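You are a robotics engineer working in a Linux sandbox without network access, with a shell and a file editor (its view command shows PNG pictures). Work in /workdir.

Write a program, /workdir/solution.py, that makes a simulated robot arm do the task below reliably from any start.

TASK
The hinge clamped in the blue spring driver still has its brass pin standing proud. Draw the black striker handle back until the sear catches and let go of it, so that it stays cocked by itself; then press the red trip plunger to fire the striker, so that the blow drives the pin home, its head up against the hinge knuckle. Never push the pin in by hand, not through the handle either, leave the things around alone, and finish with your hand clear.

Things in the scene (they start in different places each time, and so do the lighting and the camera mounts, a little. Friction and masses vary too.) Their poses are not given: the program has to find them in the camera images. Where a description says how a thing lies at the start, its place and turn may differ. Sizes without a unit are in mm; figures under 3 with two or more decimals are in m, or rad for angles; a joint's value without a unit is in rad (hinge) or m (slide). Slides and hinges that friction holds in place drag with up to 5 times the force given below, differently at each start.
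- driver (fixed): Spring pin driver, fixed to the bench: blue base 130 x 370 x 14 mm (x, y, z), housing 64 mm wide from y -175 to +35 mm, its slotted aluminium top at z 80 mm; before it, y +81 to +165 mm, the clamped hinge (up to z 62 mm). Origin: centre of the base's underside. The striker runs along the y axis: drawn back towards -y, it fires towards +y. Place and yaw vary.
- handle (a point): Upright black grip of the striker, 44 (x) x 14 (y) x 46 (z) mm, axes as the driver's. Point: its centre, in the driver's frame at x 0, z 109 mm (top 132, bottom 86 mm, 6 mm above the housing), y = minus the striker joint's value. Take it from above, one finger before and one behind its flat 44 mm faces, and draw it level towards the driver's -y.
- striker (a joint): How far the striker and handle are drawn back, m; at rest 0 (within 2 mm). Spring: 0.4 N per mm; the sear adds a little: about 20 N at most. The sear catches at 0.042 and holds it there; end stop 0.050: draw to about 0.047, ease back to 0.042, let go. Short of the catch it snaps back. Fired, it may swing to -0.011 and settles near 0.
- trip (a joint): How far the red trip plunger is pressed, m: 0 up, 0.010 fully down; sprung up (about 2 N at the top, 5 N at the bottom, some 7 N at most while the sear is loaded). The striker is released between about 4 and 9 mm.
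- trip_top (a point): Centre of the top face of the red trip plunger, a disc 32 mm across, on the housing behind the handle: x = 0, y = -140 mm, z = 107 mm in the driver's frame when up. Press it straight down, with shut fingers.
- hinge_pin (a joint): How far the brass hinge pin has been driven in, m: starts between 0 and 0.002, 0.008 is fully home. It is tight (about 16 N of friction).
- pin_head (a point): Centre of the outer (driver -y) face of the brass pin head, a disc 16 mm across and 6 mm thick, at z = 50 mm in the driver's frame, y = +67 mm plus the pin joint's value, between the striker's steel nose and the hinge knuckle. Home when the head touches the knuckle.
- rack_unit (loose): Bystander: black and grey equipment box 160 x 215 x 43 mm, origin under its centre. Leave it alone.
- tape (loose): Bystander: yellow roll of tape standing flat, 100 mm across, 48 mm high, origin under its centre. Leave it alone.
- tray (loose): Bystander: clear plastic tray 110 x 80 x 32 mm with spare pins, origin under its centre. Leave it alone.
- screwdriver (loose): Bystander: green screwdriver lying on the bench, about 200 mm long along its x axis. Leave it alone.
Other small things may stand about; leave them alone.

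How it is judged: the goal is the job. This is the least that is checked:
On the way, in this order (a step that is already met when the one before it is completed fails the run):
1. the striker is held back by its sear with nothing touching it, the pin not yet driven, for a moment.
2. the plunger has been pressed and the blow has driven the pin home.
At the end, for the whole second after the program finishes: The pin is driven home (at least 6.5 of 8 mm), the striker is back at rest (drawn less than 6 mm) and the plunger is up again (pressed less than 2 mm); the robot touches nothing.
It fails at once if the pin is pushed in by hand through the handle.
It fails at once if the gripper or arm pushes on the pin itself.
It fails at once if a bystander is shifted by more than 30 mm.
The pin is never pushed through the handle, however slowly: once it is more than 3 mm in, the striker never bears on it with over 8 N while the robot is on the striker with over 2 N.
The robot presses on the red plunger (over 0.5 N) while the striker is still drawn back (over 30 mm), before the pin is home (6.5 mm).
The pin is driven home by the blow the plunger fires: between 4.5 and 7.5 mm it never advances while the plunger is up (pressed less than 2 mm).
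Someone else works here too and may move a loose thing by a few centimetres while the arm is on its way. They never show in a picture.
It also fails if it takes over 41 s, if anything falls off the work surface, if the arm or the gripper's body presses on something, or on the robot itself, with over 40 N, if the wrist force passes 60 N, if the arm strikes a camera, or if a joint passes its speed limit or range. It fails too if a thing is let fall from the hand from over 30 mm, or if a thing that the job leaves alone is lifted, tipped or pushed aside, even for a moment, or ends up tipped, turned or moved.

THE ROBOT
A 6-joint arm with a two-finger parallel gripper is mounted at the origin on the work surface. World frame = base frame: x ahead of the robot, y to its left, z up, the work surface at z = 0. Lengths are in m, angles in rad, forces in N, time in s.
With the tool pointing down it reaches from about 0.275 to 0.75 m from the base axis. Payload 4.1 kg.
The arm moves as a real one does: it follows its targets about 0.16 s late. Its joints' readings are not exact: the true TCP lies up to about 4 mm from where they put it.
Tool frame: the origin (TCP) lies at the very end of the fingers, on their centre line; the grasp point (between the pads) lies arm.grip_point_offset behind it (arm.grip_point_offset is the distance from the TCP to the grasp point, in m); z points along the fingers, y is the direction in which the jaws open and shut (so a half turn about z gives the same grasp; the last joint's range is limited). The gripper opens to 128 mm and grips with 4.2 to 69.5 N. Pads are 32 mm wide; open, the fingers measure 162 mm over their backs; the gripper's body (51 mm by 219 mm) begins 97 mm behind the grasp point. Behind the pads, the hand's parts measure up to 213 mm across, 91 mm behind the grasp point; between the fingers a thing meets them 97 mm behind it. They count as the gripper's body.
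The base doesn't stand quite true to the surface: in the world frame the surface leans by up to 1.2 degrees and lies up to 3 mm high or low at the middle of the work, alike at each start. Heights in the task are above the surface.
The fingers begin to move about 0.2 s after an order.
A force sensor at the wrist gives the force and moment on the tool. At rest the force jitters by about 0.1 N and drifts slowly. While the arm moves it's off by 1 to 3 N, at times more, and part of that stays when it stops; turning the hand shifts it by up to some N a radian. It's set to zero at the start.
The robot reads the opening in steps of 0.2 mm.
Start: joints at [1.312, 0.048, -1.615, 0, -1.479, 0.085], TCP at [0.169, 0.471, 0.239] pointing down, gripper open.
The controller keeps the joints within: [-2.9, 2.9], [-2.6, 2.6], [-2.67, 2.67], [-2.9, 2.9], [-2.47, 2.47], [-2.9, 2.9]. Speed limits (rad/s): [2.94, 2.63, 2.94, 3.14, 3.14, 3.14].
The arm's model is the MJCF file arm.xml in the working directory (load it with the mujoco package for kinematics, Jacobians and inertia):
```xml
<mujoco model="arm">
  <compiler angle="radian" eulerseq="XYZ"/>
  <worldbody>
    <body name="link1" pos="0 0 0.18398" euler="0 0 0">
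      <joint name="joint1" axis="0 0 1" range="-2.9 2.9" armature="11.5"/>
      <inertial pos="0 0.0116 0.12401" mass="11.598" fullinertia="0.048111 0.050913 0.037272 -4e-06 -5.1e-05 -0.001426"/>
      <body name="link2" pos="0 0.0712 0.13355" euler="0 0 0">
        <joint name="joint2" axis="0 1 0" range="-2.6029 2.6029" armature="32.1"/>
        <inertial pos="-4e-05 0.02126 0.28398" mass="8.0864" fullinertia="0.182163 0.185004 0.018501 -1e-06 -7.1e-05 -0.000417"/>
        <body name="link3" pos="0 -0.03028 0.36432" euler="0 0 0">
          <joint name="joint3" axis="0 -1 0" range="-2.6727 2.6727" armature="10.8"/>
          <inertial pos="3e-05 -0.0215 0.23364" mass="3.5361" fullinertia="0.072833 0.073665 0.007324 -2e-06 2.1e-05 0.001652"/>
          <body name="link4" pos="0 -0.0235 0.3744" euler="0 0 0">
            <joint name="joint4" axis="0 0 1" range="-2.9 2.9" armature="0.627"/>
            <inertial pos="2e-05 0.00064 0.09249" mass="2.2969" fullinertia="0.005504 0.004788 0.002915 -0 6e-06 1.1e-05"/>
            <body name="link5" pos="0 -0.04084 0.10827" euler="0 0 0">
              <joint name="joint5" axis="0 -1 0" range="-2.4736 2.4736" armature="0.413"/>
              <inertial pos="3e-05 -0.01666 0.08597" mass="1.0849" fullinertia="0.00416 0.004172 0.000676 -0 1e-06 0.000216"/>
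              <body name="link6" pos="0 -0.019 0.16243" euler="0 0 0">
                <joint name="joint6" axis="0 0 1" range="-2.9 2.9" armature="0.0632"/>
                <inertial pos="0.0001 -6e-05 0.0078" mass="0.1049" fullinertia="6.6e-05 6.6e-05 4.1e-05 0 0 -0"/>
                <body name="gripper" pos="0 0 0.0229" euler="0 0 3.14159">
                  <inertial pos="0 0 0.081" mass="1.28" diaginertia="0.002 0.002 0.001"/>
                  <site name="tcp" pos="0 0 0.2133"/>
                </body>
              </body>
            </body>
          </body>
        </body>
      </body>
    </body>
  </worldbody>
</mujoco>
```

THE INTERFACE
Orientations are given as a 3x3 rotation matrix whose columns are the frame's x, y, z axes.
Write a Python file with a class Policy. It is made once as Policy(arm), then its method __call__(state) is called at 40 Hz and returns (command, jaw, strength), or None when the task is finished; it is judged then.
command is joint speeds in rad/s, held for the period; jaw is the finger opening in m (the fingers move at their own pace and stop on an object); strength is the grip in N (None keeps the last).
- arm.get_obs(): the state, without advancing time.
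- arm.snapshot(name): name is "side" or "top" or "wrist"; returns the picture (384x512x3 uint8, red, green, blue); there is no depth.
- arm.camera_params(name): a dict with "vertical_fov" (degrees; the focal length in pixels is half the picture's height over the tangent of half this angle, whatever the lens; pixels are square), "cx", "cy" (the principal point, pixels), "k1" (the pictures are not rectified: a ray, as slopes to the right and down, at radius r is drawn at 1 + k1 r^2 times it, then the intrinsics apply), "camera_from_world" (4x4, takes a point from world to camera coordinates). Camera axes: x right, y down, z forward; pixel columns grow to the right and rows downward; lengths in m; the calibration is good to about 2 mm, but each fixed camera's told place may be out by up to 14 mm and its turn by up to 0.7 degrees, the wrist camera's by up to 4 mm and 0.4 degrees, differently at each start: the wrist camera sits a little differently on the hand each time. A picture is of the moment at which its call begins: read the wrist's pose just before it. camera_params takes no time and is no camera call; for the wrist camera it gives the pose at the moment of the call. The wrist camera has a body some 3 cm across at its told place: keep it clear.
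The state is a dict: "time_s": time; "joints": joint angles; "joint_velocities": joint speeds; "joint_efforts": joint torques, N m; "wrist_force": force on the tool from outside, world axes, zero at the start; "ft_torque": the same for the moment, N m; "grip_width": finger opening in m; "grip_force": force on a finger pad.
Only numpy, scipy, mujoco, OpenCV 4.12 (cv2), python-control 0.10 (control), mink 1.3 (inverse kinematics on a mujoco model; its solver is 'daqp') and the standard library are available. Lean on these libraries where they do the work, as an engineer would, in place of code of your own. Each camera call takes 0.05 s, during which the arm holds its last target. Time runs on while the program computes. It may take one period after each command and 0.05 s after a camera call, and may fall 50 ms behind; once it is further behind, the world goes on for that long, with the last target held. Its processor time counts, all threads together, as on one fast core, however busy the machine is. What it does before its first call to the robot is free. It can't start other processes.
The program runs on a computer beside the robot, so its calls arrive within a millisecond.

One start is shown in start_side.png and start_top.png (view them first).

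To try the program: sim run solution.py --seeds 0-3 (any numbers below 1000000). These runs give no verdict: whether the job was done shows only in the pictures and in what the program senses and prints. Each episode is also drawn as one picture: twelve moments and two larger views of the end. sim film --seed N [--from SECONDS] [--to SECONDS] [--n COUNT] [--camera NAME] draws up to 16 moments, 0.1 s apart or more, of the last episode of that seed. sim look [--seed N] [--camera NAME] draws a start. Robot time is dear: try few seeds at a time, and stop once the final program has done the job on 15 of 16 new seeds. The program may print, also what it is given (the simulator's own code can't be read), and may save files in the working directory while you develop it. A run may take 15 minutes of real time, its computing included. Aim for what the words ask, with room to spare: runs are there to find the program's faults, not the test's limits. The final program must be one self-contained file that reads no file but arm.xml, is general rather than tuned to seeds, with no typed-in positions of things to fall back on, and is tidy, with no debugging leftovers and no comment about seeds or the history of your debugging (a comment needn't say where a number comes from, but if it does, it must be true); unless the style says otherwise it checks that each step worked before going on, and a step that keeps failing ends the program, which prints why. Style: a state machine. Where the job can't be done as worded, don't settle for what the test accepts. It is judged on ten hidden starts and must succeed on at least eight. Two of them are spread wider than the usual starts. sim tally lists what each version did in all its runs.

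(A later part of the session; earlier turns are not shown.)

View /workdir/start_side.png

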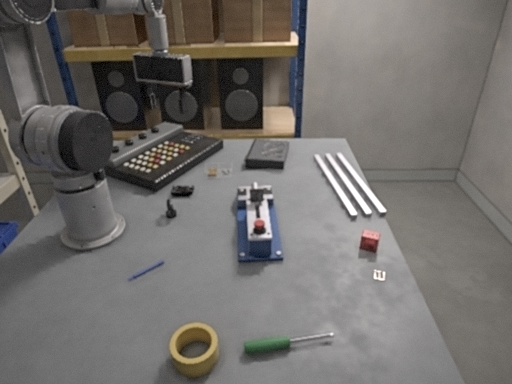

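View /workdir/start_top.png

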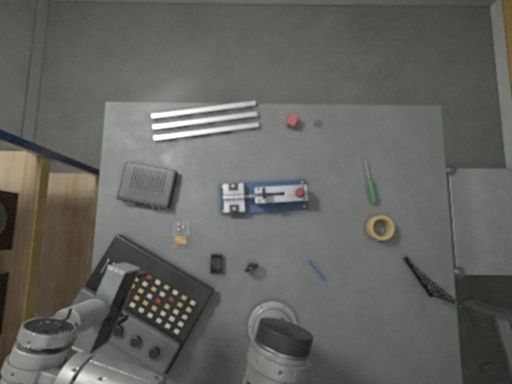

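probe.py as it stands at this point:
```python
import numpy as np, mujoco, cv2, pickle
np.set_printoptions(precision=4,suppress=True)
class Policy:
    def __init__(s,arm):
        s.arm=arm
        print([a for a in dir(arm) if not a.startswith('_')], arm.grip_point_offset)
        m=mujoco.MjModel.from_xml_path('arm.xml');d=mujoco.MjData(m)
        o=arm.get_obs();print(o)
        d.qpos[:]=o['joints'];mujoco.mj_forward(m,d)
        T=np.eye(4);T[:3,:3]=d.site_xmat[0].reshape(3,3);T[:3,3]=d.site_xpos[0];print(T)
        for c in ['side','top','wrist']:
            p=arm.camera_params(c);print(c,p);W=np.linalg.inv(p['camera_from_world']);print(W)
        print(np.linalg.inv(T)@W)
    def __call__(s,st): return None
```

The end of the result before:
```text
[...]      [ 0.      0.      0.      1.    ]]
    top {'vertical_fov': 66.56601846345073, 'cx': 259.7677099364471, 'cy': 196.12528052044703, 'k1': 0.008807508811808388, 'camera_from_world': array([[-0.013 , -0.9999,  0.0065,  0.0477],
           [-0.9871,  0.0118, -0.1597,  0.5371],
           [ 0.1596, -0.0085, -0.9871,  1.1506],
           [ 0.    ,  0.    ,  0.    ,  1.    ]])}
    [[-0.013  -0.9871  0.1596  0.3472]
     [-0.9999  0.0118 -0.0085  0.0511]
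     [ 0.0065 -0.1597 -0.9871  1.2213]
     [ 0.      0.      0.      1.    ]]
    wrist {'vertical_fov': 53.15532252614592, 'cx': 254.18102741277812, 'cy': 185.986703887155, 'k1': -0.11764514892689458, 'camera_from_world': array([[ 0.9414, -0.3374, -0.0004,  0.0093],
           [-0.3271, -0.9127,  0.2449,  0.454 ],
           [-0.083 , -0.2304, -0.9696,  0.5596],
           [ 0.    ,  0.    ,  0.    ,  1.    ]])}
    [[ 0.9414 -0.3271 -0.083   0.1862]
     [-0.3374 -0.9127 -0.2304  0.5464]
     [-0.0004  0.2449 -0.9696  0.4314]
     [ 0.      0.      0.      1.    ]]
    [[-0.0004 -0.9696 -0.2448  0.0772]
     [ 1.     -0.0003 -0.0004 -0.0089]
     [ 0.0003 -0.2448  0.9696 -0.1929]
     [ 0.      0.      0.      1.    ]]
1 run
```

```bash
cd /workdir; cat > probe.py <<'E'
import numpy as np, mujoco, cv2, pickle, os, time
from scipy.spatial.transform import Rotation as Rot
np.set_printoptions(precision=4,suppress=True,linewidth=200)
DT=.025
def Rz(a): return Rot.from_euler('z',a).as_matrix()
DOWN=np.diag([1.,-1,-1])
def proj(p,P):
    c=P@p['camera_from_world'][:3,:3].T+p['camera_from_world'][:3,3];s=c[...,:2]/c[...,2:]
    f=192/np.tan(np.radians(p['vertical_fov'])/2)
    return f*s*(1+p['k1']*(s*s).sum(-1,keepdims=True))+[p['cx'],p['cy']]
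def back(p,uv,z):
    f=192/np.tan(np.radians(p['vertical_fov'])/2);d=(np.array(uv,float)-[p['cx'],p['cy']])/f;s=d
    for i in range(8): s=d/(1+p['k1']*(s@s))
    W=np.linalg.inv(p['camera_from_world']);r=W[:3,:3]@[*s,1];return W[:3,3]+r*(z-W[2,3])/r[2]
def coarse(im,p):
    f=im.astype(np.float32)+8;r,g,b=f.transpose(2,0,1)
    red=(r>1.5*np.maximum(g,b)).astype(np.uint8);blue=np.clip((b/r-1.15)/.4,0,1)
    n,l,st,ce=cv2.connectedComponentsWithStats(red);best=(0,)
    pts=np.array([[x,y+.14,.014] for x in(-.05,.05) for y in np.linspace(-.175,.06,16)])
    for i in range(1,n):
        if st[i,4]<15: continue
        P=back(p,ce[i],.107);P[2]=0
        for a in np.radians(np.arange(-180,180,2)):
            uv=np.clip(proj(p,P+pts@Rz(a).T).round().astype(int),0,[511,383]);sc=blue[uv[:,1],uv[:,0]].mean()
            if sc>best[0]:best=(sc,P+Rz(a)@[0,.14,0],a)
    return best
class Policy:
    def __init__(s,arm):
        s.arm=arm;s.m=mujoco.MjModel.from_xml_path('arm.xml');s.d=mujoco.MjData(s.m);s.g=s.run();s.jaw=.128;s.shots=[];s.log=[]
    def fk(s,q):
        s.d.qpos[:]=q;mujoco.mj_kinematics(s.m,s.d);mujoco.mj_comPos(s.m,s.d);return s.d.site_xpos[0].copy(),s.d.site_xmat[0].reshape(3,3).copy()
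    def ik(s,p,R,q):
        J=np.zeros((6,6));q=q.copy()
        for i in range(20):
            a,B=s.fk(q);e=np.r_[p-a,Rot.from_matrix(R@B.T).as_rotvec()]
            if abs(e).max()<1e-6:break
            mujoco.mj_jacSite(s.m,s.d,J[:3],J[3:],0);q+=np.linalg.solve(J,e)
        return q
    def move(s,p,R,T):
        a,B=s.fk(s.q);w=Rot.from_matrix(R@B.T).as_rotvec();n=int(T/DT)
        for i in range(1,n+1):
            u=i/n;u=u**3*(10-15*u+6*u*u)
            q=s.ik(a+(p-a)*u,Rot.from_rotvec(w*u).as_matrix()@B,s.q);v=(q-s.q)/DT;s.q=q;yield v
    def wait(s,T):
        for i in range(int(T/DT)):yield np.zeros(6)
    def shot(s,c):
        o=s.arm.get_obs();p=s.arm.camera_params(c);im=s.arm.snapshot(c);s.shots.append((c,im,p,o,s.fk(o['joints'])));return im,p
    def run(s):
        s.q=s.st['joints'].copy()
        sc,P,a=coarse(*s.shot('top'));print(sc,P,a);s.shot('side')
        D=Rz(a);R=D@DOWN
        yield from s.move(P+D@[-.0,0,.26],R,2.5);yield from s.wait(.6);s.shot('wrist');print(s.q-s.st['joints'],s.st['wrist_force'])
        yield from s.move(P+D@[-.03,0,.19],R,1);yield from s.wait(.6);s.shot('wrist');print(s.q-s.st['joints'],s.st['wrist_force'])
        s.jaw=.06
        yield from s.move(P+D@[0,0,.16],R,1);yield from s.wait(.6);s.shot('wrist');s.shot('side');s.shot('top')
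        s.jaw=0
        yield from s.move(P+D@[0,-.14,.16],R,1);yield from s.wait(.6);s.shot('wrist')
        yield from s.move(P+D@[0,.07,.16],R,1.5);yield from s.wait(.6);s.shot('wrist')
        pickle.dump((s.shots,s.log),open('d/p_%d.pkl'%len(os.listdir('d')),'wb'))
    def __call__(s,st):
        s.st=st
        try:v=next(s.g)
        except StopIteration:return None
        s.log.append((st,s.q.copy(),s.jaw))
        return v,s.jaw,30
E
sim run probe.py --seeds 1-2; python -c "
import pickle,cv2,numpy as np
for k in (0,1):
    sh,_=pickle.load(open(f'd/p_{k}.pkl','rb'))
    w=[cv2.resize(s[1][...,::-1],None,fx=1.5,fy=1.5,interpolation=cv2.INTER_CUBIC) for s in sh if s[0]=='wrist']+[cv2.resize(sh[5][1][...,::-1],None,fx=1.5,fy=1.5)]
    cv2.imwrite(f'm{k}.png',np.vstack([np.hstack(w[i:i+2]) for i in (0,2,4)]))
"
```

View /workdir/m0.png

View /workdir/m1.png

```text
seed 1: ran (11.62 s)
  peaks (forces smoothed over 0.04 s; joint_speed as a share of its limit): {'wrist_N': 1.15, 'joint_speed': 0.3}
  printed:
    0.58848405 [0.601  0.1024 0.    ] 0.20943951023931956
    [-0.0002  0.0002  0.0004 -0.0001 -0.0001  0.    ] [-0.5804  0.1883 -0.0779]
    [ 0.     -0.0004 -0.0004  0.0001 -0.      0.    ] [-0.5145  0.2295  0.0967]
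seed 2: ran (11.62 s)
  peaks (forces smoothed over 0.04 s; joint_speed as a share of its limit): {'wrist_N': 1.14, 'joint_speed': 0.35}
  printed:
    0.74892235 [0.5364 0.0106 0.    ] -0.6981317007977318
    [-0.0003  0.0002  0.0003 -0.0001 -0.     -0.    ] [-0.293 -0.262 -0.007]
    [ 0.0002 -0.0001 -0.0003  0.0002 -0.      0.    ] [ 0.026  -0.1051  0.1362]
seed 1 drawn, picture: /workdir/pics/film_3_1.png
seed 2 drawn, picture: /workdir/pics/film_3_2.png
2 run
```

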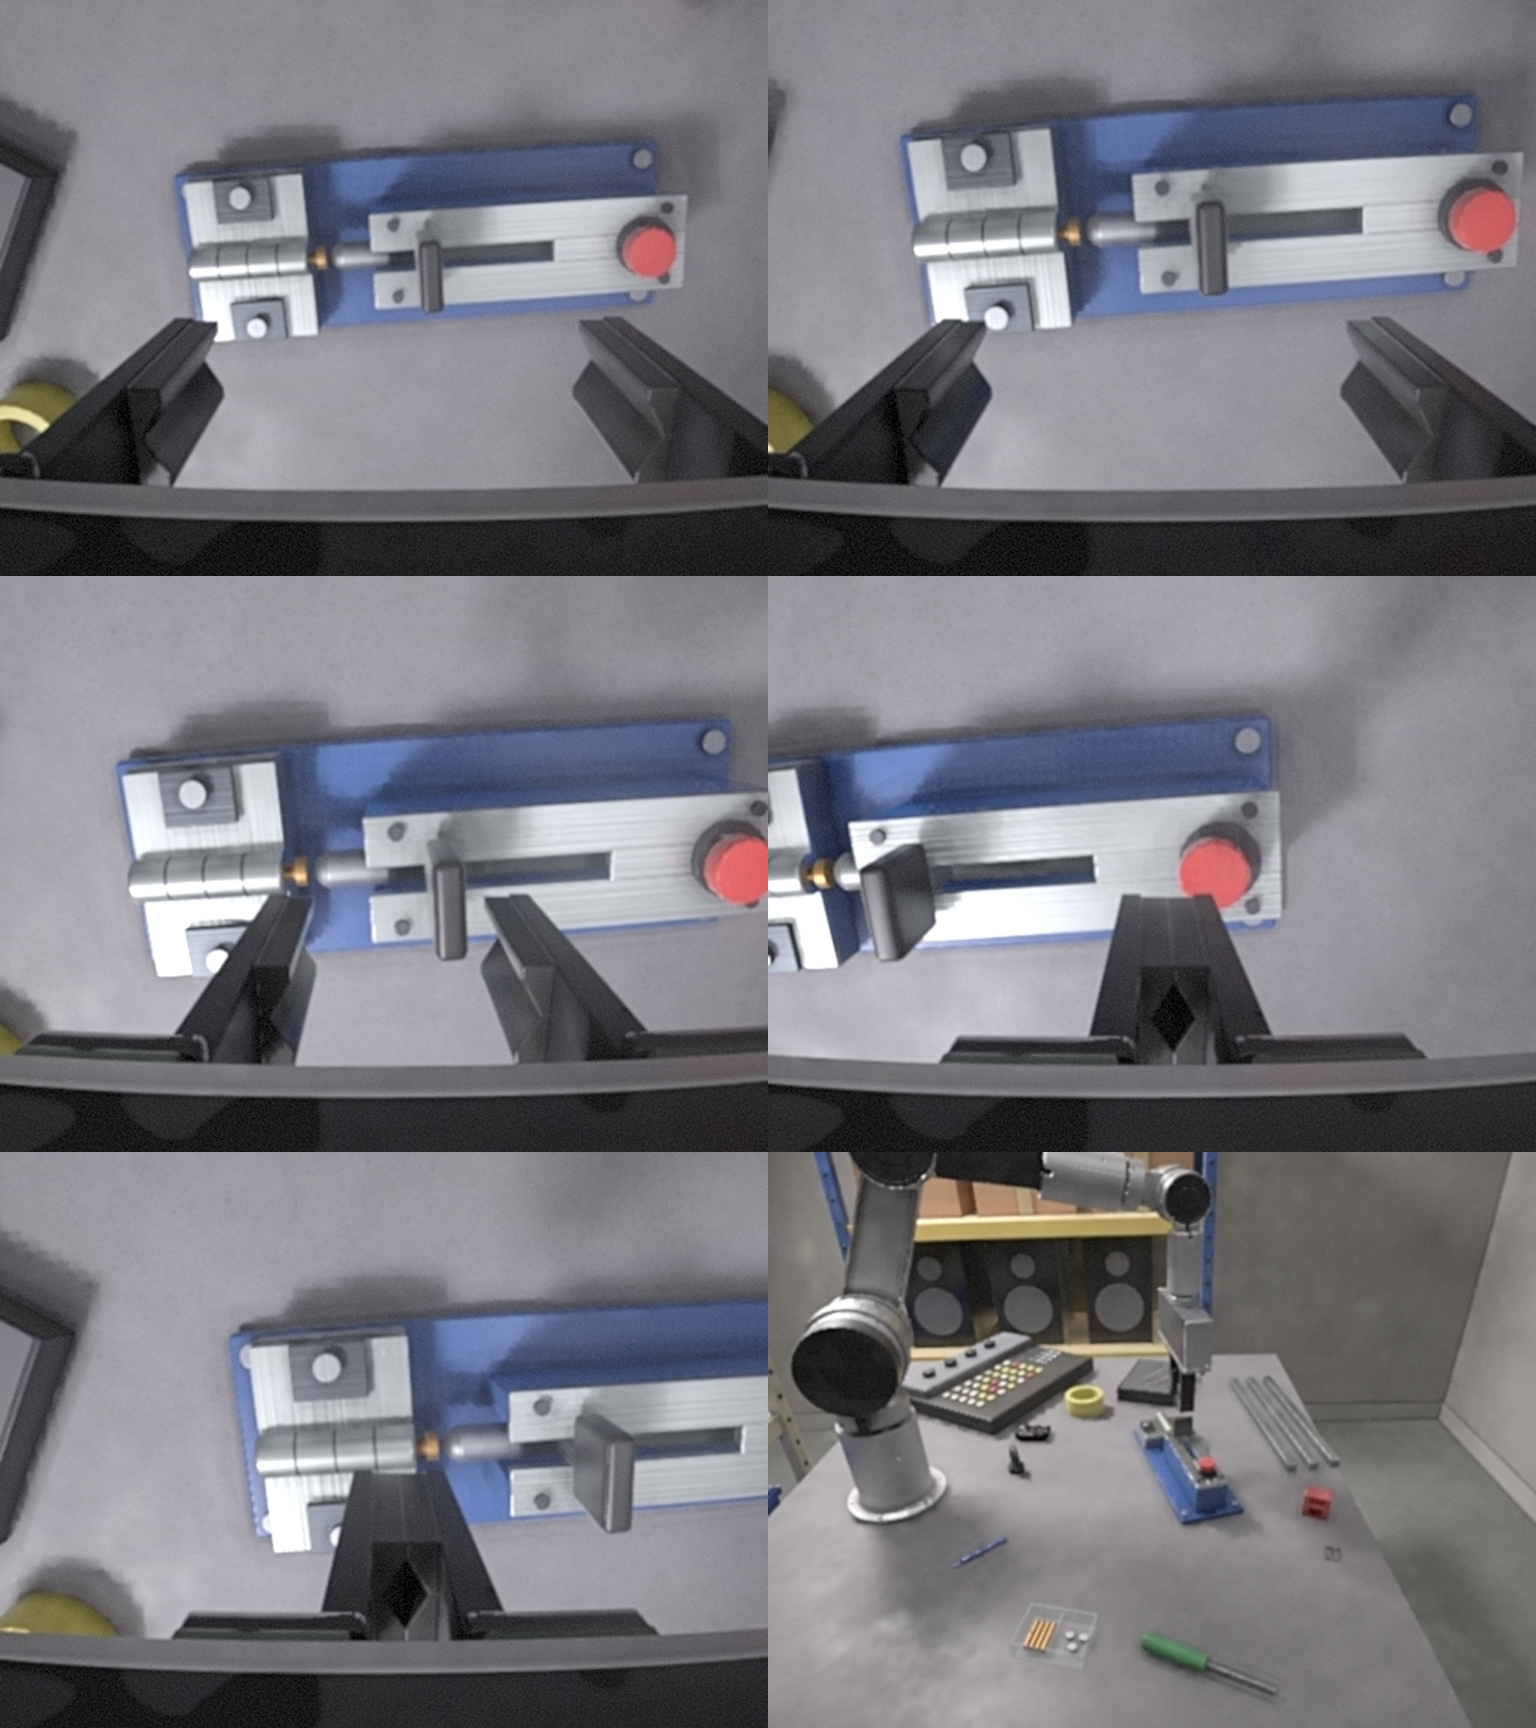

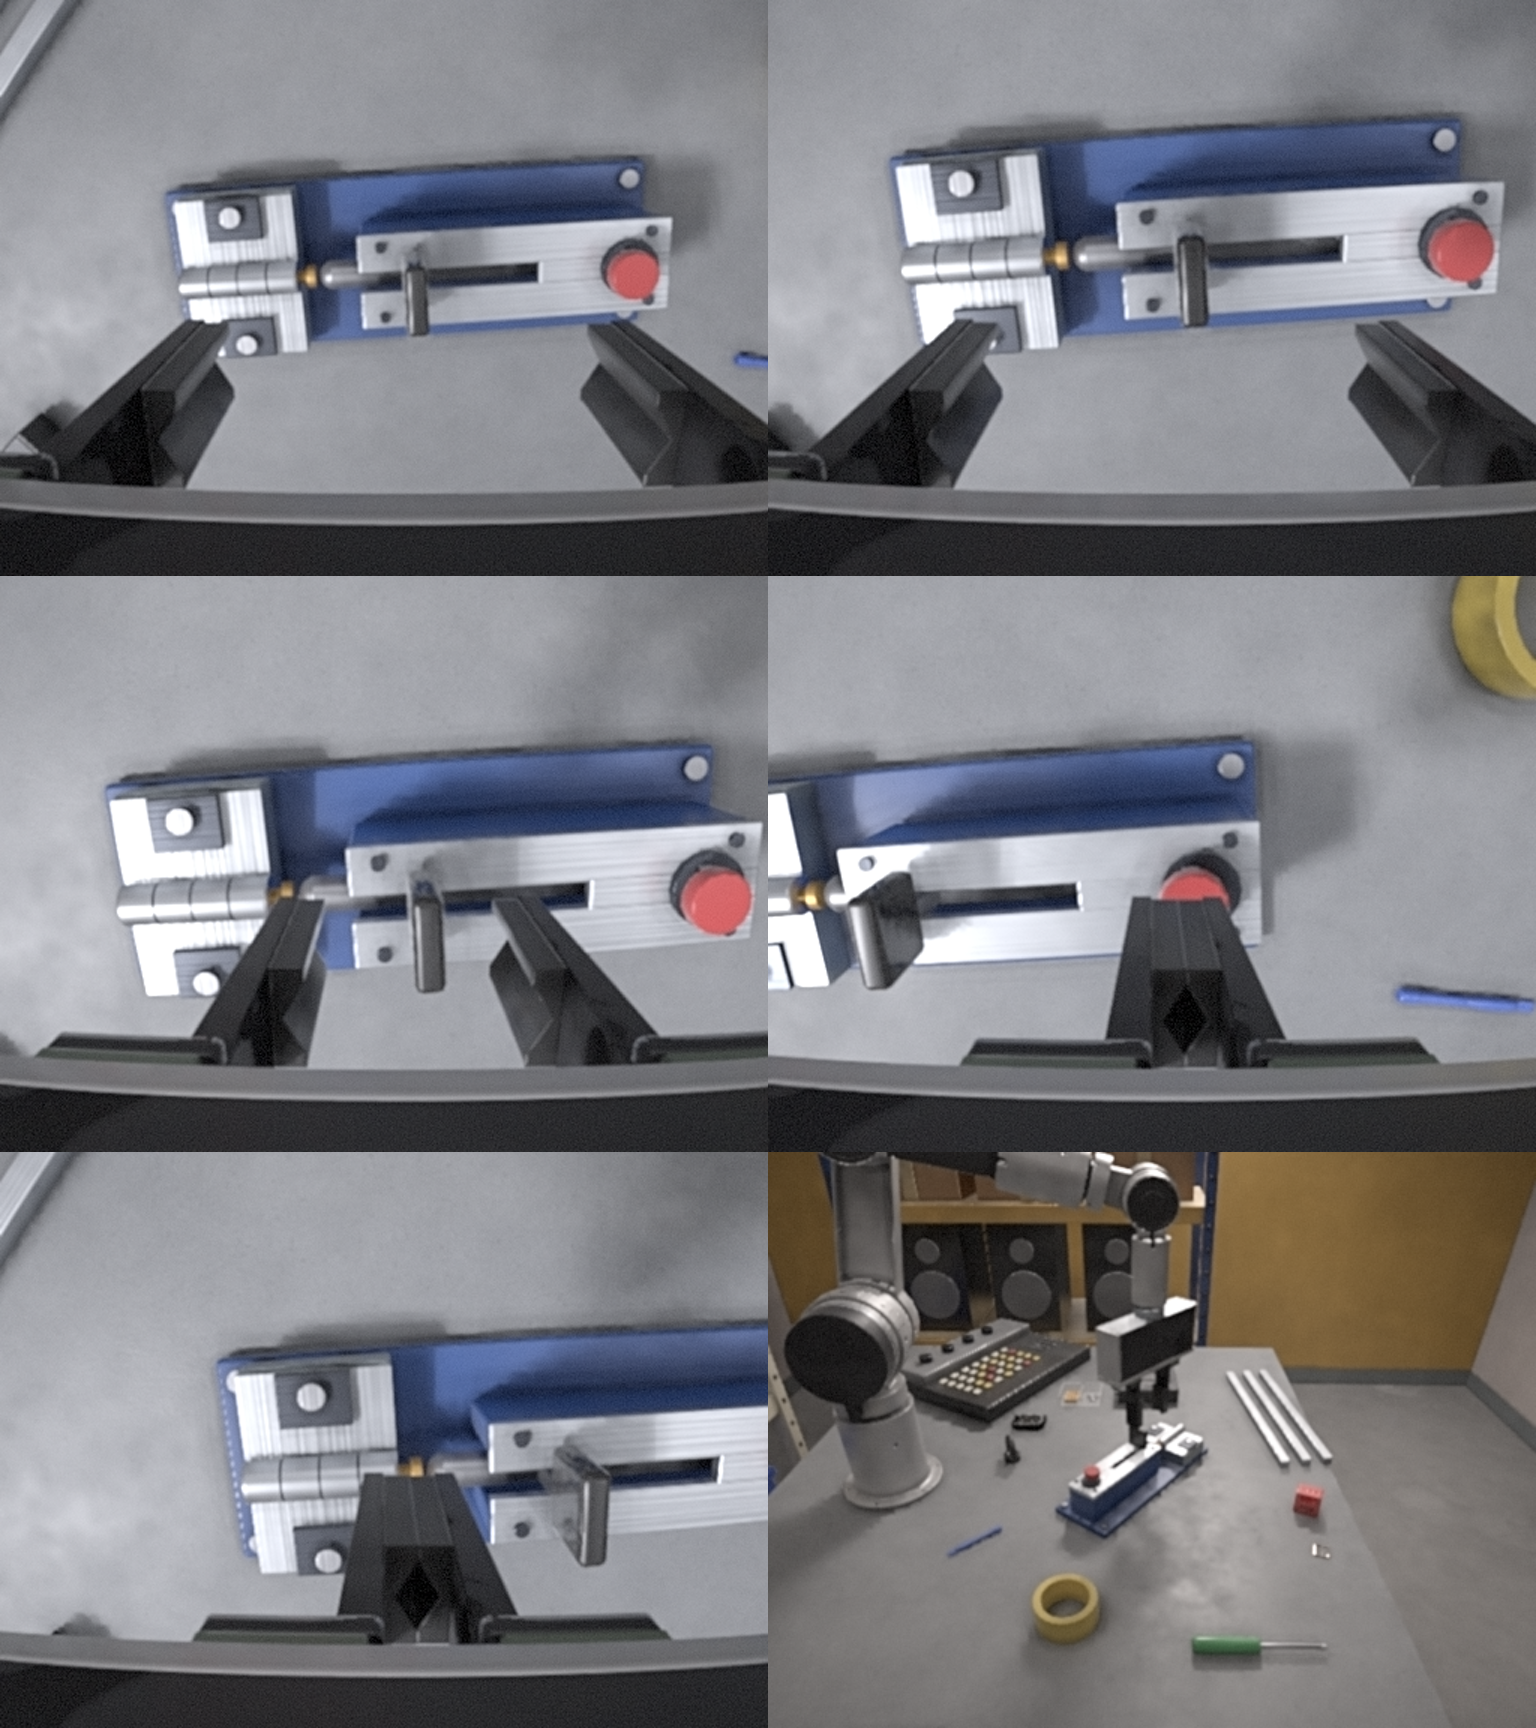

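```bash
cd /workdir; cat > vis.py <<'E'
import cv2
import mujoco
import numpy as np
from scipy.optimize import least_squares
from scipy.spatial.transform import Rotation

DT = 0.025
TOOL_DOWN = np.diag([1.0, -1.0, -1.0])  # tool axes in the driver's frame

# Driver geometry in its own frame, m.
BASE_HALF_X, BASE_HALF_Y, BASE_TOP = 0.065, 0.185, 0.014
HOUSING_HALF_X, HOUSING_FRONT, HOUSING_TOP = 0.032, 0.035, 0.080
HANDLE_HALF_X, HANDLE_HALF_Y, HANDLE_TOP = 0.022, 0.007, 0.132
TRIP_Y, TRIP_TOP, TRIP_RADIUS = -0.140, 0.107, 0.016
PIN_FACE_Y, PIN_Z = 0.067, 0.050
PAD_HALF_WIDTH = 0.016


class Pose:
    """Place and yaw of the driver in the world."""

    def __init__(self, origin, yaw):
        self.origin = np.array(origin, float)
        self.yaw = yaw
        self.rot = Rotation.from_euler("z", yaw).as_matrix()

    def to_world(self, points):
        return self.origin + np.asarray(points) @ self.rot.T

    def to_local(self, points):
        return (np.asarray(points) - self.origin) @ self.rot


class View:
    """A picture with its camera model and the colour maps used to read it."""

    def __init__(self, image, params):
        self.focal = image.shape[0] / 2 / np.tan(np.radians(params["vertical_fov"]) / 2)
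        self.centre = np.array([params["cx"], params["cy"]])
        self.k1 = params["k1"]
        world_from_camera = np.linalg.inv(params["camera_from_world"])
        self.rot, self.place = world_from_camera[:3, :3], world_from_camera[:3, 3]
        r, g, b = cv2.split(cv2.GaussianBlur(image.astype(np.float32), (0, 0), 0.7))
        self.grey = (r + g + b) / 3
        self.blue = (b - r) / (b + r + 20)
        self.red = (r - np.maximum(g, b)) / (r + g + 20)
        self.brass = (r + g) / 2 - b

    def project(self, points):
        local = (points - self.place) @ self.rot
        slope = local[..., :2] / local[..., 2:]
        return self.centre + self.focal * slope * (1 + self.k1 * (slope ** 2).sum(-1, keepdims=True))

    def ray(self, pixel):
        drawn = (np.asarray(pixel) - self.centre) / self.focal
        slope = drawn
        for _ in range(8):
            slope = drawn / (1 + self.k1 * (slope @ slope))
        return self.rot @ np.append(slope, 1.0)

    def sample(self, channel, points):
        """A colour map's values at a 2-D array of world points; NaN outside the picture."""
        pixels = self.project(points).astype(np.float32)
        return cv2.remap(channel, pixels, None, cv2.INTER_LINEAR,
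                         borderMode=cv2.BORDER_CONSTANT, borderValue=float("nan"))


def grid(xs, ys, z):
    return np.array([[x, y, z] for x in xs for y in ys])


def detect_driver(view):
    """Rough pose: the red blob and yaw that best put the blue base about an aluminium top."""
    along = np.linspace(-0.16, 0.02, 10)
    blue = grid([-0.057, -0.045, 0.045, 0.057], np.linspace(-0.16, 0.06, 12), BASE_TOP)
    not_blue = np.vstack([grid([-0.024, 0.024], along, HOUSING_TOP),
                          grid([-0.076, 0.076], np.linspace(-0.16, 0.16, 12), BASE_TOP)])
    yaws = np.radians(np.arange(-180.0, 180.0))
    turns = Rotation.from_euler("z", yaws[:, None]).as_matrix()
    turned = (np.vstack([blue, not_blue]) - [0, TRIP_Y, 0]) @ turns.transpose(0, 2, 1)
    is_blue = np.clip((view.blue - 0.08) / 0.1, 0, 1)

    best_score, best = 0.25, None
    _, _, stats, centroids = cv2.connectedComponentsWithStats((view.red > 0.15).astype(np.uint8))
    for area, centroid in zip(stats[1:, cv2.CC_STAT_AREA], centroids[1:]):
        ray = view.ray(centroid)
        depth = (TRIP_TOP - view.place[2]) / ray[2]
        if depth <= 0 or not 0.35 < area / (np.pi * (view.focal * TRIP_RADIUS / depth) ** 2) < 3:
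            continue
        foot = (view.place + depth * ray) * [1, 1, 0]
        values = np.nan_to_num(view.sample(is_blue, foot + turned))
        scores = values[:, :len(blue)].mean(1) - values[:, len(blue):].mean(1)
        i = scores.argmax()
        if scores[i] > best_score:
            best_score, best = scores[i], Pose(foot - turns[i] @ [0, TRIP_Y, 0], yaws[i])
    view.score = best_score
    return best


def driver_edges():
    """Points on the edges that the wrist camera sees, with normals towards their coloured side."""
    hx, bx = HOUSING_HALF_X, BASE_HALF_X
    lines = [
        (grid([bx], np.linspace(-0.17, 0.07, 20), BASE_TOP), [-1, 0, 0]),
        (grid(np.linspace(0.040, 0.060, 6), [-BASE_HALF_Y], BASE_TOP), [0, 1, 0]),
        (grid([hx], np.linspace(-0.13, 0.03, 16), HOUSING_TOP), [1, 0, 0]),
        (grid([-hx], np.linspace(-0.12, -0.06, 8), HOUSING_TOP), [-1, 0, 0]),
        (grid([-0.028, -0.024, -0.02, -0.016, 0.016, 0.02, 0.024, 0.028], [HOUSING_FRONT], HOUSING_TOP), [0, 1, 0]),
    ]
    points = np.vstack([p for p, _ in lines])
    normals = np.vstack([np.tile(n, (len(p), 1)) for p, n in lines])
    # The rim of the plunger on the side away from the camera, where its flank is hidden.
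    angles = np.radians(np.linspace(150, 290, 14))
    outward = np.column_stack([np.cos(angles), np.sin(angles), np.zeros_like(angles)])
    rim = [0, TRIP_Y, TRIP_TOP] + TRIP_RADIUS * outward
    is_rim = np.arange(len(points) + len(rim)) >= len(points)
    return np.vstack([points, rim]), np.vstack([normals, -outward]), is_rim


def steepest_rise(profiles, offsets):
    """Offset and size of the steepest rise in each row, measured over four samples."""
    rise = np.nan_to_num(profiles[:, 4:] - profiles[:, :-4])
    peak = rise.max(1)
    near = np.abs(np.arange(rise.shape[1]) - rise.argmax(1)[:, None]) <= 4
    weight = near * np.clip(rise - 0.5 * peak[:, None], 1e-9, None)
    return weight @ offsets[2:-2] / weight.sum(1), peak


def refine_driver(view, pose):
    """Fit place and yaw to the driver's edges in a wrist picture; None if they don't agree."""
    points, normals, is_rim = driver_edges()
    for reach in (0.009, 0.005, 0.004):
        offsets = np.arange(-reach, reach + 1e-6, 0.0005)
        probes = pose.to_world(points[:, None] + offsets[:, None] * normals[:, None])
        profiles = np.where(is_rim[:, None], view.sample(view.red, probes), view.sample(view.blue, probes))
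        shift, strength = steepest_rise(profiles, offsets)
        seen = strength > 0.04
        if seen.mean() < 0.6:
            return None
        p, n = points[seen], normals[seen]
        found = view.project(pose.to_world(p + shift[seen, None] * n))
        tangent = view.project(pose.to_world(p + 0.001 * np.cross(n, [0, 0, 1]))) - view.project(pose.to_world(p))
        across = tangent[:, ::-1] * [1, -1] / np.linalg.norm(tangent, axis=1, keepdims=True)

        def misfit(v):
            return ((view.project(Pose(v[:3], v[3]).to_world(p)) - found) * across).sum(1)

        fit = least_squares(misfit, np.append(pose.origin, pose.yaw), loss="soft_l1", f_scale=0.5,
                            x_scale=0.001, max_nfev=12, xtol=1e-5)
        pose = Pose(fit.x[:3], fit.x[3])
    view.res = np.full(len(points), np.nan); view.res[seen] = fit.fun; view.found = found
    return pose if (np.abs(fit.fun) < 1.5).sum() > 0.6 * len(points) else None
E
cat > t.py <<'E'
from vis import *
import pickle,time
np.set_printoptions(precision=2,suppress=True,linewidth=220)
out=[]
for k in (0,1):
    sh,_=pickle.load(open(f'd/p_{k}.pkl','rb'));P=None
    for i,(c,im,p,o,fk) in enumerate(sh):
        t=time.process_time();v=View(im,p);g=detect_driver(v);t1=time.process_time()
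        print(c,v.score,g and (g.origin*1e3,np.degrees(g.yaw)),t1-t)
        if c=='wrist':
            f=refine_driver(v,P or g);P=P or f
            print('   fit',f and (f.origin*1e3,np.degrees(f.yaw)),time.process_time()-t1)
            if f:
                print(v.res)
                if i in(2,3):
                    b=cv2.resize(im[...,::-1],None,fx=3,fy=3,interpolation=cv2.INTER_CUBIC)
                    for q in v.found: cv2.circle(b,tuple(((q+.5)*3).astype(int)),2,(0,255,0),-1)
                    for q in v.project(f.to_world([[x,y,.132] for x in(-.022,.022) for y in (-.007,.007)]+[[0,.067,.05],[0,.081,.058],[.065,.185,.014]])): cv2.circle(b,tuple(((q+.5)*3).astype(int)),2,(0,0,255),-1)
                    out.append(b[150:750])
cv2.imwrite('m.png',np.vstack(out[1::2]))
E
python t.py
```

View /workdir/m.png

```text
top 0.6165675 (array([594.9 , 100.64,   0.  ]), np.float64(14.0)) 0.010827697999999941
side 0.6528709 (array([610.17,  58.07,   0.  ]), np.float64(14.0)) 0.005583544000000051
wrist 0.77348775 (array([603.22,  82.04,   0.  ]), np.float64(16.0)) 0.003791282000000007
   fit (array([603.88,  84.2 ,   7.57]), np.float64(16.054655449884947)) 0.006736025000000034
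[-0.09  0.15  0.16  0.13  0.35  0.31  0.21 -0.12  0.11  0.25 -0.16 -0.07 -0.19  0.08  0.48  0.47  0.22  0.03 -0.04 -0.72  0.31  0.06  0.6   0.67  0.41  0.18 -0.11 -0.25 -0.3  -0.07 -0.04 -0.06 -0.04 -0.12 -0.07  0.09
  0.16 -0.06 -0.21 -0.02 -0.15  0.16 -0.77 -0.77 -0.87 -0.88 -0.79 -0.91 -0.82 -0.81  0.02  0.28  0.15  0.22  0.16  0.11 -0.05  0.02 -0.3  -0.45 -0.59 -0.48  0.35  0.92  0.58 -0.81 -1.16 -1.12 -1.22 -1.37 -1.43 -1.4 ]
wrist 0.791486 (array([605.98,  83.47,   0.  ]), np.float64(14.999999999999998)) 0.004586442999999996
   fit (array([603.8 ,  84.41,   6.05]), np.float64(16.09363536506596)) 0.005053414000000034
[-0.32  0.17  0.18  0.13  0.24  0.4   0.32  0.01  0.07  0.27  0.3  -0.06 -0.18 -0.09  0.15  0.13  0.18  0.3  -0.01 -0.22  0.41  0.56  0.87  1.16  0.69  0.37 -0.57 -0.28 -0.11 -0.28 -0.25 -0.15 -0.1  -0.2  -0.08  0.18
  0.26  0.14  0.03 -0.13 -0.    0.3  -0.65 -0.56 -0.61 -0.68 -0.64 -0.62 -0.66 -0.6   0.13  0.22  0.47  0.35  0.16 -0.03 -0.17 -0.1   0.28 -0.53 -0.72  0.2   0.93  0.92 -0.67 -0.77 -0.91 -0.9  -0.8  -1.1  -1.18 -1.3 ]
wrist 0.58499795 (array([598.64,  82.42,   0.  ]), np.float64(18.0)) 0.0045741319999998975
   fit (array([604.42,  84.23,   6.8 ]), np.float64(16.160363049281838)) 0.0054862550000001065
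[-0.06 -0.12 -0.4   0.27  0.09 -0.15 -0.15 -0.14  0.13  0.17  0.32  0.06 -0.34 -0.19 -0.47 -0.03  0.03  0.2   0.09 -0.83 -0.2   0.16  0.47  0.63  0.11 -0.37 -0.3  -0.08  0.02 -0.11  0.1  -0.02  0.08 -0.09  0.06  0.16
 -0.3  -0.02 -0.29 -0.47 -0.13  0.14 -0.08 -0.   -0.04 -0.01 -0.02  0.01  0.01 -0.22 -0.09  0.23 -0.02  0.16 -0.31 -0.04  0.24 -0.32  0.12 -0.32 -0.33  0.59  1.13  0.26 -0.98 -2.69   nan   nan   nan   nan   nan   nan]
side 0.6537037 (array([610.58,  58.37,   0.  ]), np.float64(14.0)) 0.0059424139999999515
top 0.38878125 (array([597.28, 101.21,   0.  ]), np.float64(13.0)) 0.007324005000000078
wrist 0.53664684 (array([595.83,  80.33,   0.  ]), np.float64(19.0)) 0.0040501829999999295
   fit (array([602.57,  83.41,   5.48]), np.float64(16.218631021240878)) 0.0062977950000000504
[ 0.09  0.28 -0.16 -0.36 -0.24 -0.32 -0.44  0.03 -0.    0.2  -0.09 -0.33 -0.29 -0.46 -0.01  0.37  0.7   0.53  0.4  -0.4   0.64  0.67  0.62  0.79  0.66  0.5   0.2   0.2   0.24  0.25  0.03  0.   -0.1  -0.18 -0.26 -1.08
  0.12 -0.02  0.2   0.26  0.28 -0.24   nan   nan   nan   nan -0.95 -0.92 -0.85 -0.67  0.41  0.26  0.02 -0.18  0.06 -0.43 -0.27 -0.13 -4.21   nan -3.43 -0.23 -0.54 -0.46 -0.7  -0.73 -0.23  0.13 -0.37 -0.87 -0.37 -0.12]
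wrist 0.25 None 0.0017440909999999477
   fit None 0.0009050200000000341
top 0.7431717 (array([531.23,  13.41,   0.  ]), np.float64(-38.0)) 0.005232696999999842
side 0.38213998 (array([490.82,  32.24,   0.  ]), np.float64(-19.0)) 0.008686109000000108
wrist 0.74090797 (array([514.49,  14.56,   0.  ]), np.float64(-35.0)) 0.003969442000000045
   fit (array([518.53,  12.83,   5.83]), np.float64(-36.18604625442295)) 0.006946335999999942
[ 0.49  0.1   0.2  -0.02  0.47  0.31  0.49  0.29  0.53  0.36  0.05 -0.19 -0.21 -0.    0.91  0.83  0.73  0.6   0.37 -0.86 -0.29 -0.2   0.57  0.81  0.79  0.35  0.05 -0.01  0.13  0.15  0.04 -0.   -0.06  0.16  0.22  0.03
 -0.09  0.11 -0.09 -0.01  0.1   0.49 -1.08 -1.08 -1.13 -1.14 -1.13 -1.19 -1.16 -1.15  0.49  0.38  0.36  0.65 -0.05 -0.08 -0.1   0.15 -0.35 -0.4  -0.58 -0.44 -0.15  1.3   1.16 -0.48 -1.12 -1.27 -1.39 -1.36 -1.37 -1.13]
wrist 0.76523113 (array([517.16,  14.14,   0.  ]), np.float64(-36.0)) 0.003927592999999785
   fit (array([518.31,  13.62,   4.68]), np.float64(-36.08952062746428)) 0.005133223000000076
[ 0.    0.47  0.47  0.51  0.2   0.12 -0.02 -0.1   0.04  0.16  1.01  1.26  0.87  0.99  0.43  0.51  0.32  0.46 -0.03 -0.26  0.04  0.16  0.57  0.81  0.71  0.66 -0.01 -0.1   0.1  -0.   -0.08  0.    0.05  0.12  0.14  0.23
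  0.41  0.15  0.2   0.11  0.08  0.37 -0.99 -1.02 -0.97 -0.99 -0.94 -0.94 -1.05 -0.88  0.43  0.45  0.23  0.59  0.07 -0.16 -0.07  0.03 -0.32 -0.47 -0.61 -0.15  1.07  1.03 -0.66 -0.96 -1.22 -1.48 -1.66 -1.78 -1.9  -2.01]
wrist 0.56433666 (array([519.57,  12.73,   0.  ]), np.float64(-37.0)) 0.004875082999999947
   fit (array([518.52,  13.3 ,   3.64]), np.float64(-36.162148090874254)) 0.005286174000000088
[ 0.26  0.64  0.58  0.53  0.25  0.31  0.22  0.22  0.33  0.54  0.3   0.35  0.1   0.11  0.16  0.22  0.7   0.54 -0.28 -1.05  0.15  0.24  0.92  1.    0.68  0.65  0.42  0.5   0.45  0.3   0.22  0.17  0.14  0.17  0.27  0.03
  0.02 -0.1   0.    0.22  0.2   0.63   nan   nan   nan   nan   nan   nan   nan   nan  0.46  0.13  0.3   0.46  0.04  0.12 -0.36 -0.39 -0.15 -0.04  0.01  0.41  1.25  1.48 -0.15 -0.15 -0.56 -0.7  -0.97 -1.39 -1.45 -1.83]
side 0.37090433 (array([490.82,  32.24,   0.  ]), np.float64(-19.0)) 0.00625531800000001
top 0.25 None 0.005798093999999976
wrist 0.44964585 (array([519.77,   9.58,   0.  ]), np.float64(-35.0)) 0.00484799300000005
   fit (array([517.23,  13.08,   4.96]), np.float64(-36.027326630966556)) 0.005832303999999899
[ 0.07 -0.21  0.31 -0.3  -0.37 -0.35 -0.18  0.17  0.28 -0.03  0.07 -0.03  0.13  0.13  0.41  0.78  0.72  0.63 -0.16 -0.6  -0.58 -0.47 -0.44 -0.46 -0.24  0.03  0.11  0.08 -0.04  0.08 -0.   -0.33 -0.15 -0.11 -0.09  0.
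  0.26  0.26  0.25  0.19  0.47  0.08   nan   nan   nan   nan   nan   nan   nan   nan   nan -0.59 -0.58 -1.54   nan  0.51  0.67  0.82   nan   nan   nan   nan   nan   nan   nan   nan   nan   nan   nan  0.8   1.03  0.49]
wrist 0.25 None 0.0026431209999999705
   fit None 0.0009525340000000604
```

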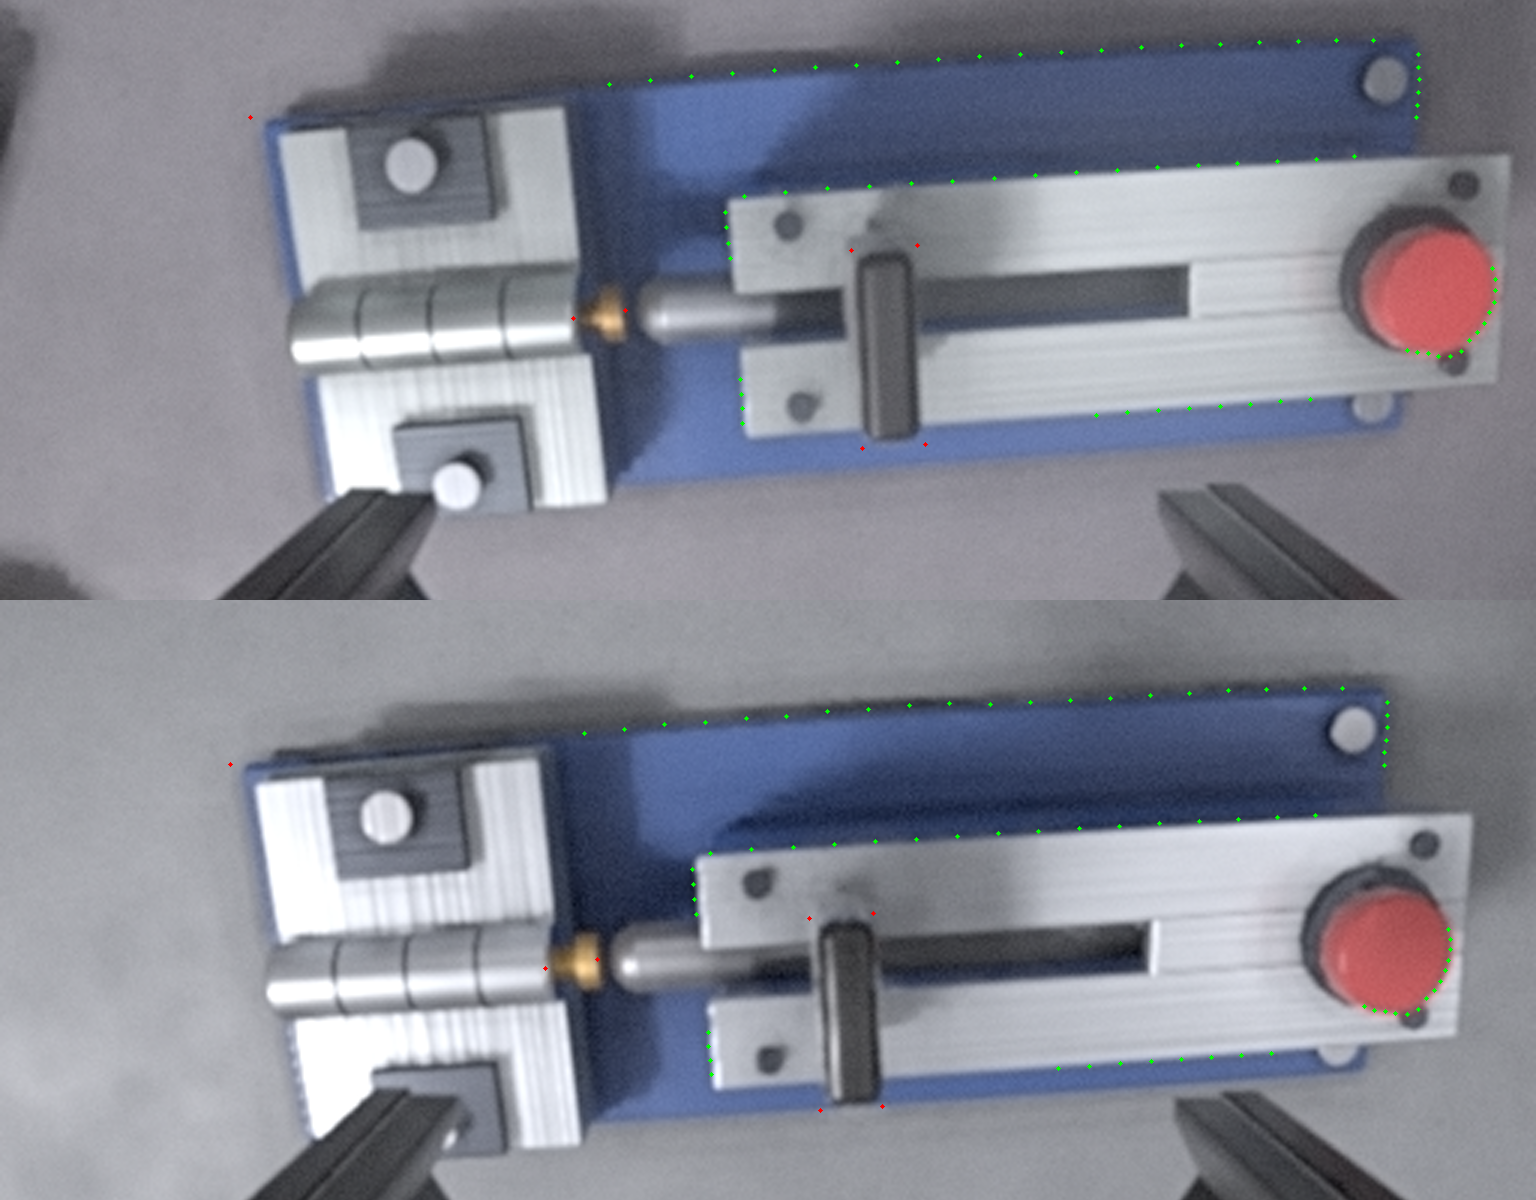

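```bash
cd /workdir; python - <<'E'
s=open('vis.py').read()
s=s.replace('''    """Place and yaw of the driver in the world."""

    def __init__(self, origin, yaw):
        self.origin = np.array(origin, float)
        self.yaw = yaw
        self.rot = Rotation.from_euler("z", yaw).as_matrix()
''','''    """The driver's frame in the world: origin, and lean about x, lean about y and yaw."""

    def __init__(self, origin, angles):
        self.origin = np.array(origin, float)
        self.angles = np.array(angles, float)
        self.rot = Rotation.from_euler("xyz", angles).as_matrix()
''')
s=s.replace("[0, TRIP_Y, 0], yaws[i])","[0, TRIP_Y, 0], [0, 0, yaws[i]])")
a=s.index('def driver_edges');b=s.index('def steepest_rise')
s=s[:a]+'''def driver_edges():
    """Edge points that the wrist camera sees, their inward normals, and the part that each is on."""
    hx = HOUSING_HALF_X
    front = np.array([0.016, 0.020, 0.024, 0.028])
    # The plunger's rim is taken on the side away from the camera, where its flank is hidden.
    angles = np.radians(np.linspace(150, 290, 12))
    outward = np.column_stack([np.cos(angles), np.sin(angles), np.zeros_like(angles)])
    edges = [
        (grid([BASE_HALF_X], np.linspace(-0.17, 0.07, 20), BASE_TOP), [-1, 0, 0], "base"),
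        (grid([-BASE_HALF_X], np.linspace(-0.12, 0.05, 10), BASE_TOP), [1, 0, 0], "base"),
        (grid(np.linspace(0.040, 0.060, 6), [-BASE_HALF_Y], BASE_TOP), [0, 1, 0], "base"),
        (grid(np.linspace(0.020, 0.060, 8), [BASE_HALF_Y], BASE_TOP), [0, -1, 0], "base"),
        (grid([hx], np.linspace(-0.13, 0.03, 16), HOUSING_TOP), [-1, 0, 0], "housing"),
        (grid([-hx], np.linspace(-0.12, 0.03, 12), HOUSING_TOP), [1, 0, 0], "housing"),
        (grid(np.append(front, -front), [HOUSING_FRONT], HOUSING_TOP), [0, -1, 0], "housing"),
        ([0, TRIP_Y, TRIP_TOP] + TRIP_RADIUS * outward, -outward, "plunger"),
    ]
    return (np.vstack([p for p, _, _ in edges]),
            np.vstack([np.broadcast_to(n, p.shape) for p, n, _ in edges]),
            np.concatenate([[part] * len(p) for p, _, part in edges]))


'''+s[b:]
a=s.index('def refine_driver')
s=s[:a]+'''def refine_driver(view, pose):
    """Fit the pose to the driver's edges in a wrist picture; None if they don't agree."""
    points, normals, parts = driver_edges()
    channels = {"base": view.blue, "housing": view.grey / 400, "plunger": view.red}
    for reach in (0.009, 0.005, 0.004):
        offsets = np.arange(-reach, reach + 1e-6, 0.0005)
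        probes = pose.to_world(points[:, None] + offsets[:, None] * normals[:, None])
        profiles = np.empty(probes.shape[:2])
        for part, channel in channels.items():
            profiles[parts == part] = view.sample(channel, probes[parts == part])
        shift, strength = steepest_rise(profiles, offsets)
        seen = strength > 0.03
        if seen.mean() < 0.6:
            return None
        p, n = points[seen], normals[seen]
        found = view.project(pose.to_world(p + shift[seen, None] * n))
        tangent = view.project(pose.to_world(p + 0.001 * np.cross(n, [0, 0, 1]))) - view.project(pose.to_world(p))
        across = tangent[:, ::-1] * [1, -1] / np.linalg.norm(tangent, axis=1, keepdims=True)

        def misfit(v):
            pixels = ((view.project(Pose(v[:3], v[3:]).to_world(p)) - found) * across).sum(1)
            return np.append(pixels, v[3:5] / 0.02)  # the bench leans only a little

        fit = least_squares(misfit, np.append(pose.origin, pose.angles), loss="soft_l1", f_scale=0.5,
                            x_scale=[0.001] * 3 + [0.01] * 3, max_nfev=12, xtol=1e-5)
        pose = Pose(fit.x[:3], fit.x[3:])
    view.res = np.full(len(points), np.nan); view.res[seen] = fit.fun[:-2]; view.found = found
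    return pose if (np.abs(fit.fun[:-2]) < 1.5).sum() > 0.6 * len(points) else None
'''
open('vis.py','w').write(s)
s=open('t.py').read()
s=s.replace("g.yaw","g.angles").replace("(f.origin*1e3,np.degrees(f.yaw))","(f.origin*1e3,np.degrees(f.angles),f.to_world([0,0,.11])*1e3,f.to_world([0,-.14,.107])*1e3)").replace("print(v.res)","i==3 and print(v.res)")
open('t.py','w').write(s)
E
python t.py | grep -v -e ^side -e ^top -e ^wrist
```

```text
   fit (array([604.05,  82.52,   2.81]), array([-0.75, -0.81, 16.24]), array([602.16,  83.48, 112.79]), array([641.33, -50.96, 111.64])) 0.007643445999999998
   fit (array([604.36,  83.04,   2.59]), array([-0.66, -0.7 , 16.2 ]), array([602.73,  83.88, 112.57]), array([641.8 , -50.58, 111.18])) 0.006790905000000014
[-0.5  -0.06  0.09 -0.06  0.08  0.21  0.33 -0.11  0.02  0.26  0.34 -0.01 -0.07 -0.04  0.48  0.25  0.32  0.35  0.34  0.05 -0.18  0.05  0.02  0.05  0.04 -0.01  0.25  0.44  0.09  0.09 -0.23 -0.07  0.28  0.32 -0.15 -0.4
  0.02 -0.07 -0.1  -0.09 -0.12  0.04 -0.04 -0.48 -0.22 -0.08 -0.14 -0.07 -0.04 -0.1  -0.08 -0.01 -0.04 -0.1  -0.11  0.25 -0.12 -0.22  0.   -0.27  0.05  0.06  0.14  0.06  0.09  0.09  0.07  0.11   nan   nan  0.07  0.3
  0.04  0.01  0.   -0.05  0.03 -0.13  0.21  0.42 -0.83 -1.36 -1.34  0.27  0.87 -0.09 -0.37 -0.29 -0.13  0.13 -0.07 -0.05]
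   fit (array([604.48,  83.08,   3.4 ]), array([-0.63, -0.7 , 16.25]), array([602.85,  83.85, 113.39]), array([642.06, -50.57, 111.92])) 0.007289154999999936
   fit (array([602.55,  82.69,   3.58]), array([-0.35, -0.61, 16.4 ]), array([601.23,  83.01, 113.57]), array([640.79, -51.3 , 111.43])) 0.008070306000000027
   fit (array([605.9 ,  82.82,   4.75]), array([-0.95, -0.78, 16.18]), array([603.96,  84.15, 114.72]), array([642.98, -50.33, 114.04])) 0.007735056000000018
   fit (array([517.81,  11.59,   1.41]), array([ -0.53,  -1.38, -36.02]), array([516.27,  13.97, 111.38]), array([433.95, -99.3 , 109.67])) 0.008128056999999966
   fit (array([518.19,  12.38,   1.05]), array([ -0.42,  -1.3 , -36.05]), array([516.66,  14.49, 111.02]), array([434.29, -98.73, 109.04])) 0.0064340950000001396
[-0.38  0.05  0.05  0.18 -0.16 -0.28 -0.38 -0.5  -0.34 -0.18  0.64  1.    0.45  0.69  0.09  0.18 -0.03  0.12 -0.23 -0.52 -0.09 -0.21 -0.2  -0.33 -0.17 -0.28   nan -0.21 -0.02  0.17 -0.09 -0.07  0.42  0.53  0.33  0.22
  0.34  0.29  0.05  0.04  0.04 -0.04 -0.12 -0.71 -0.08 -0.08 -0.14 -0.07 -0.03 -0.04 -0.05 -0.05  0.04  0.02 -0.04  0.2   0.05  0.19  0.2   0.03  0.25  0.28  0.29  0.3   0.3   0.44  0.28  0.36   nan   nan  0.52  0.58
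 -0.06  0.16 -0.16 -0.06 -0.24  0.24  0.01  0.15 -2.18 -2.   -1.87 -0.96  0.62  0.42 -0.63 -0.49 -0.46 -0.31 -0.23 -0.11]
   fit (array([518.3 ,  12.38,   1.07]), array([ -0.38,  -1.36, -36.04]), array([516.62,  14.52, 111.04]), array([434.29, -98.74, 108.98])) 0.00637176500000014
   fit (array([517.66,  12.89,   2.86]), array([  0.53,  -1.13, -36.2 ]), array([515.31,  13.35, 112.83]), array([432.72, -99.65, 108.53])) 0.007713886000000114
   fit None 0.007059335000000111
```

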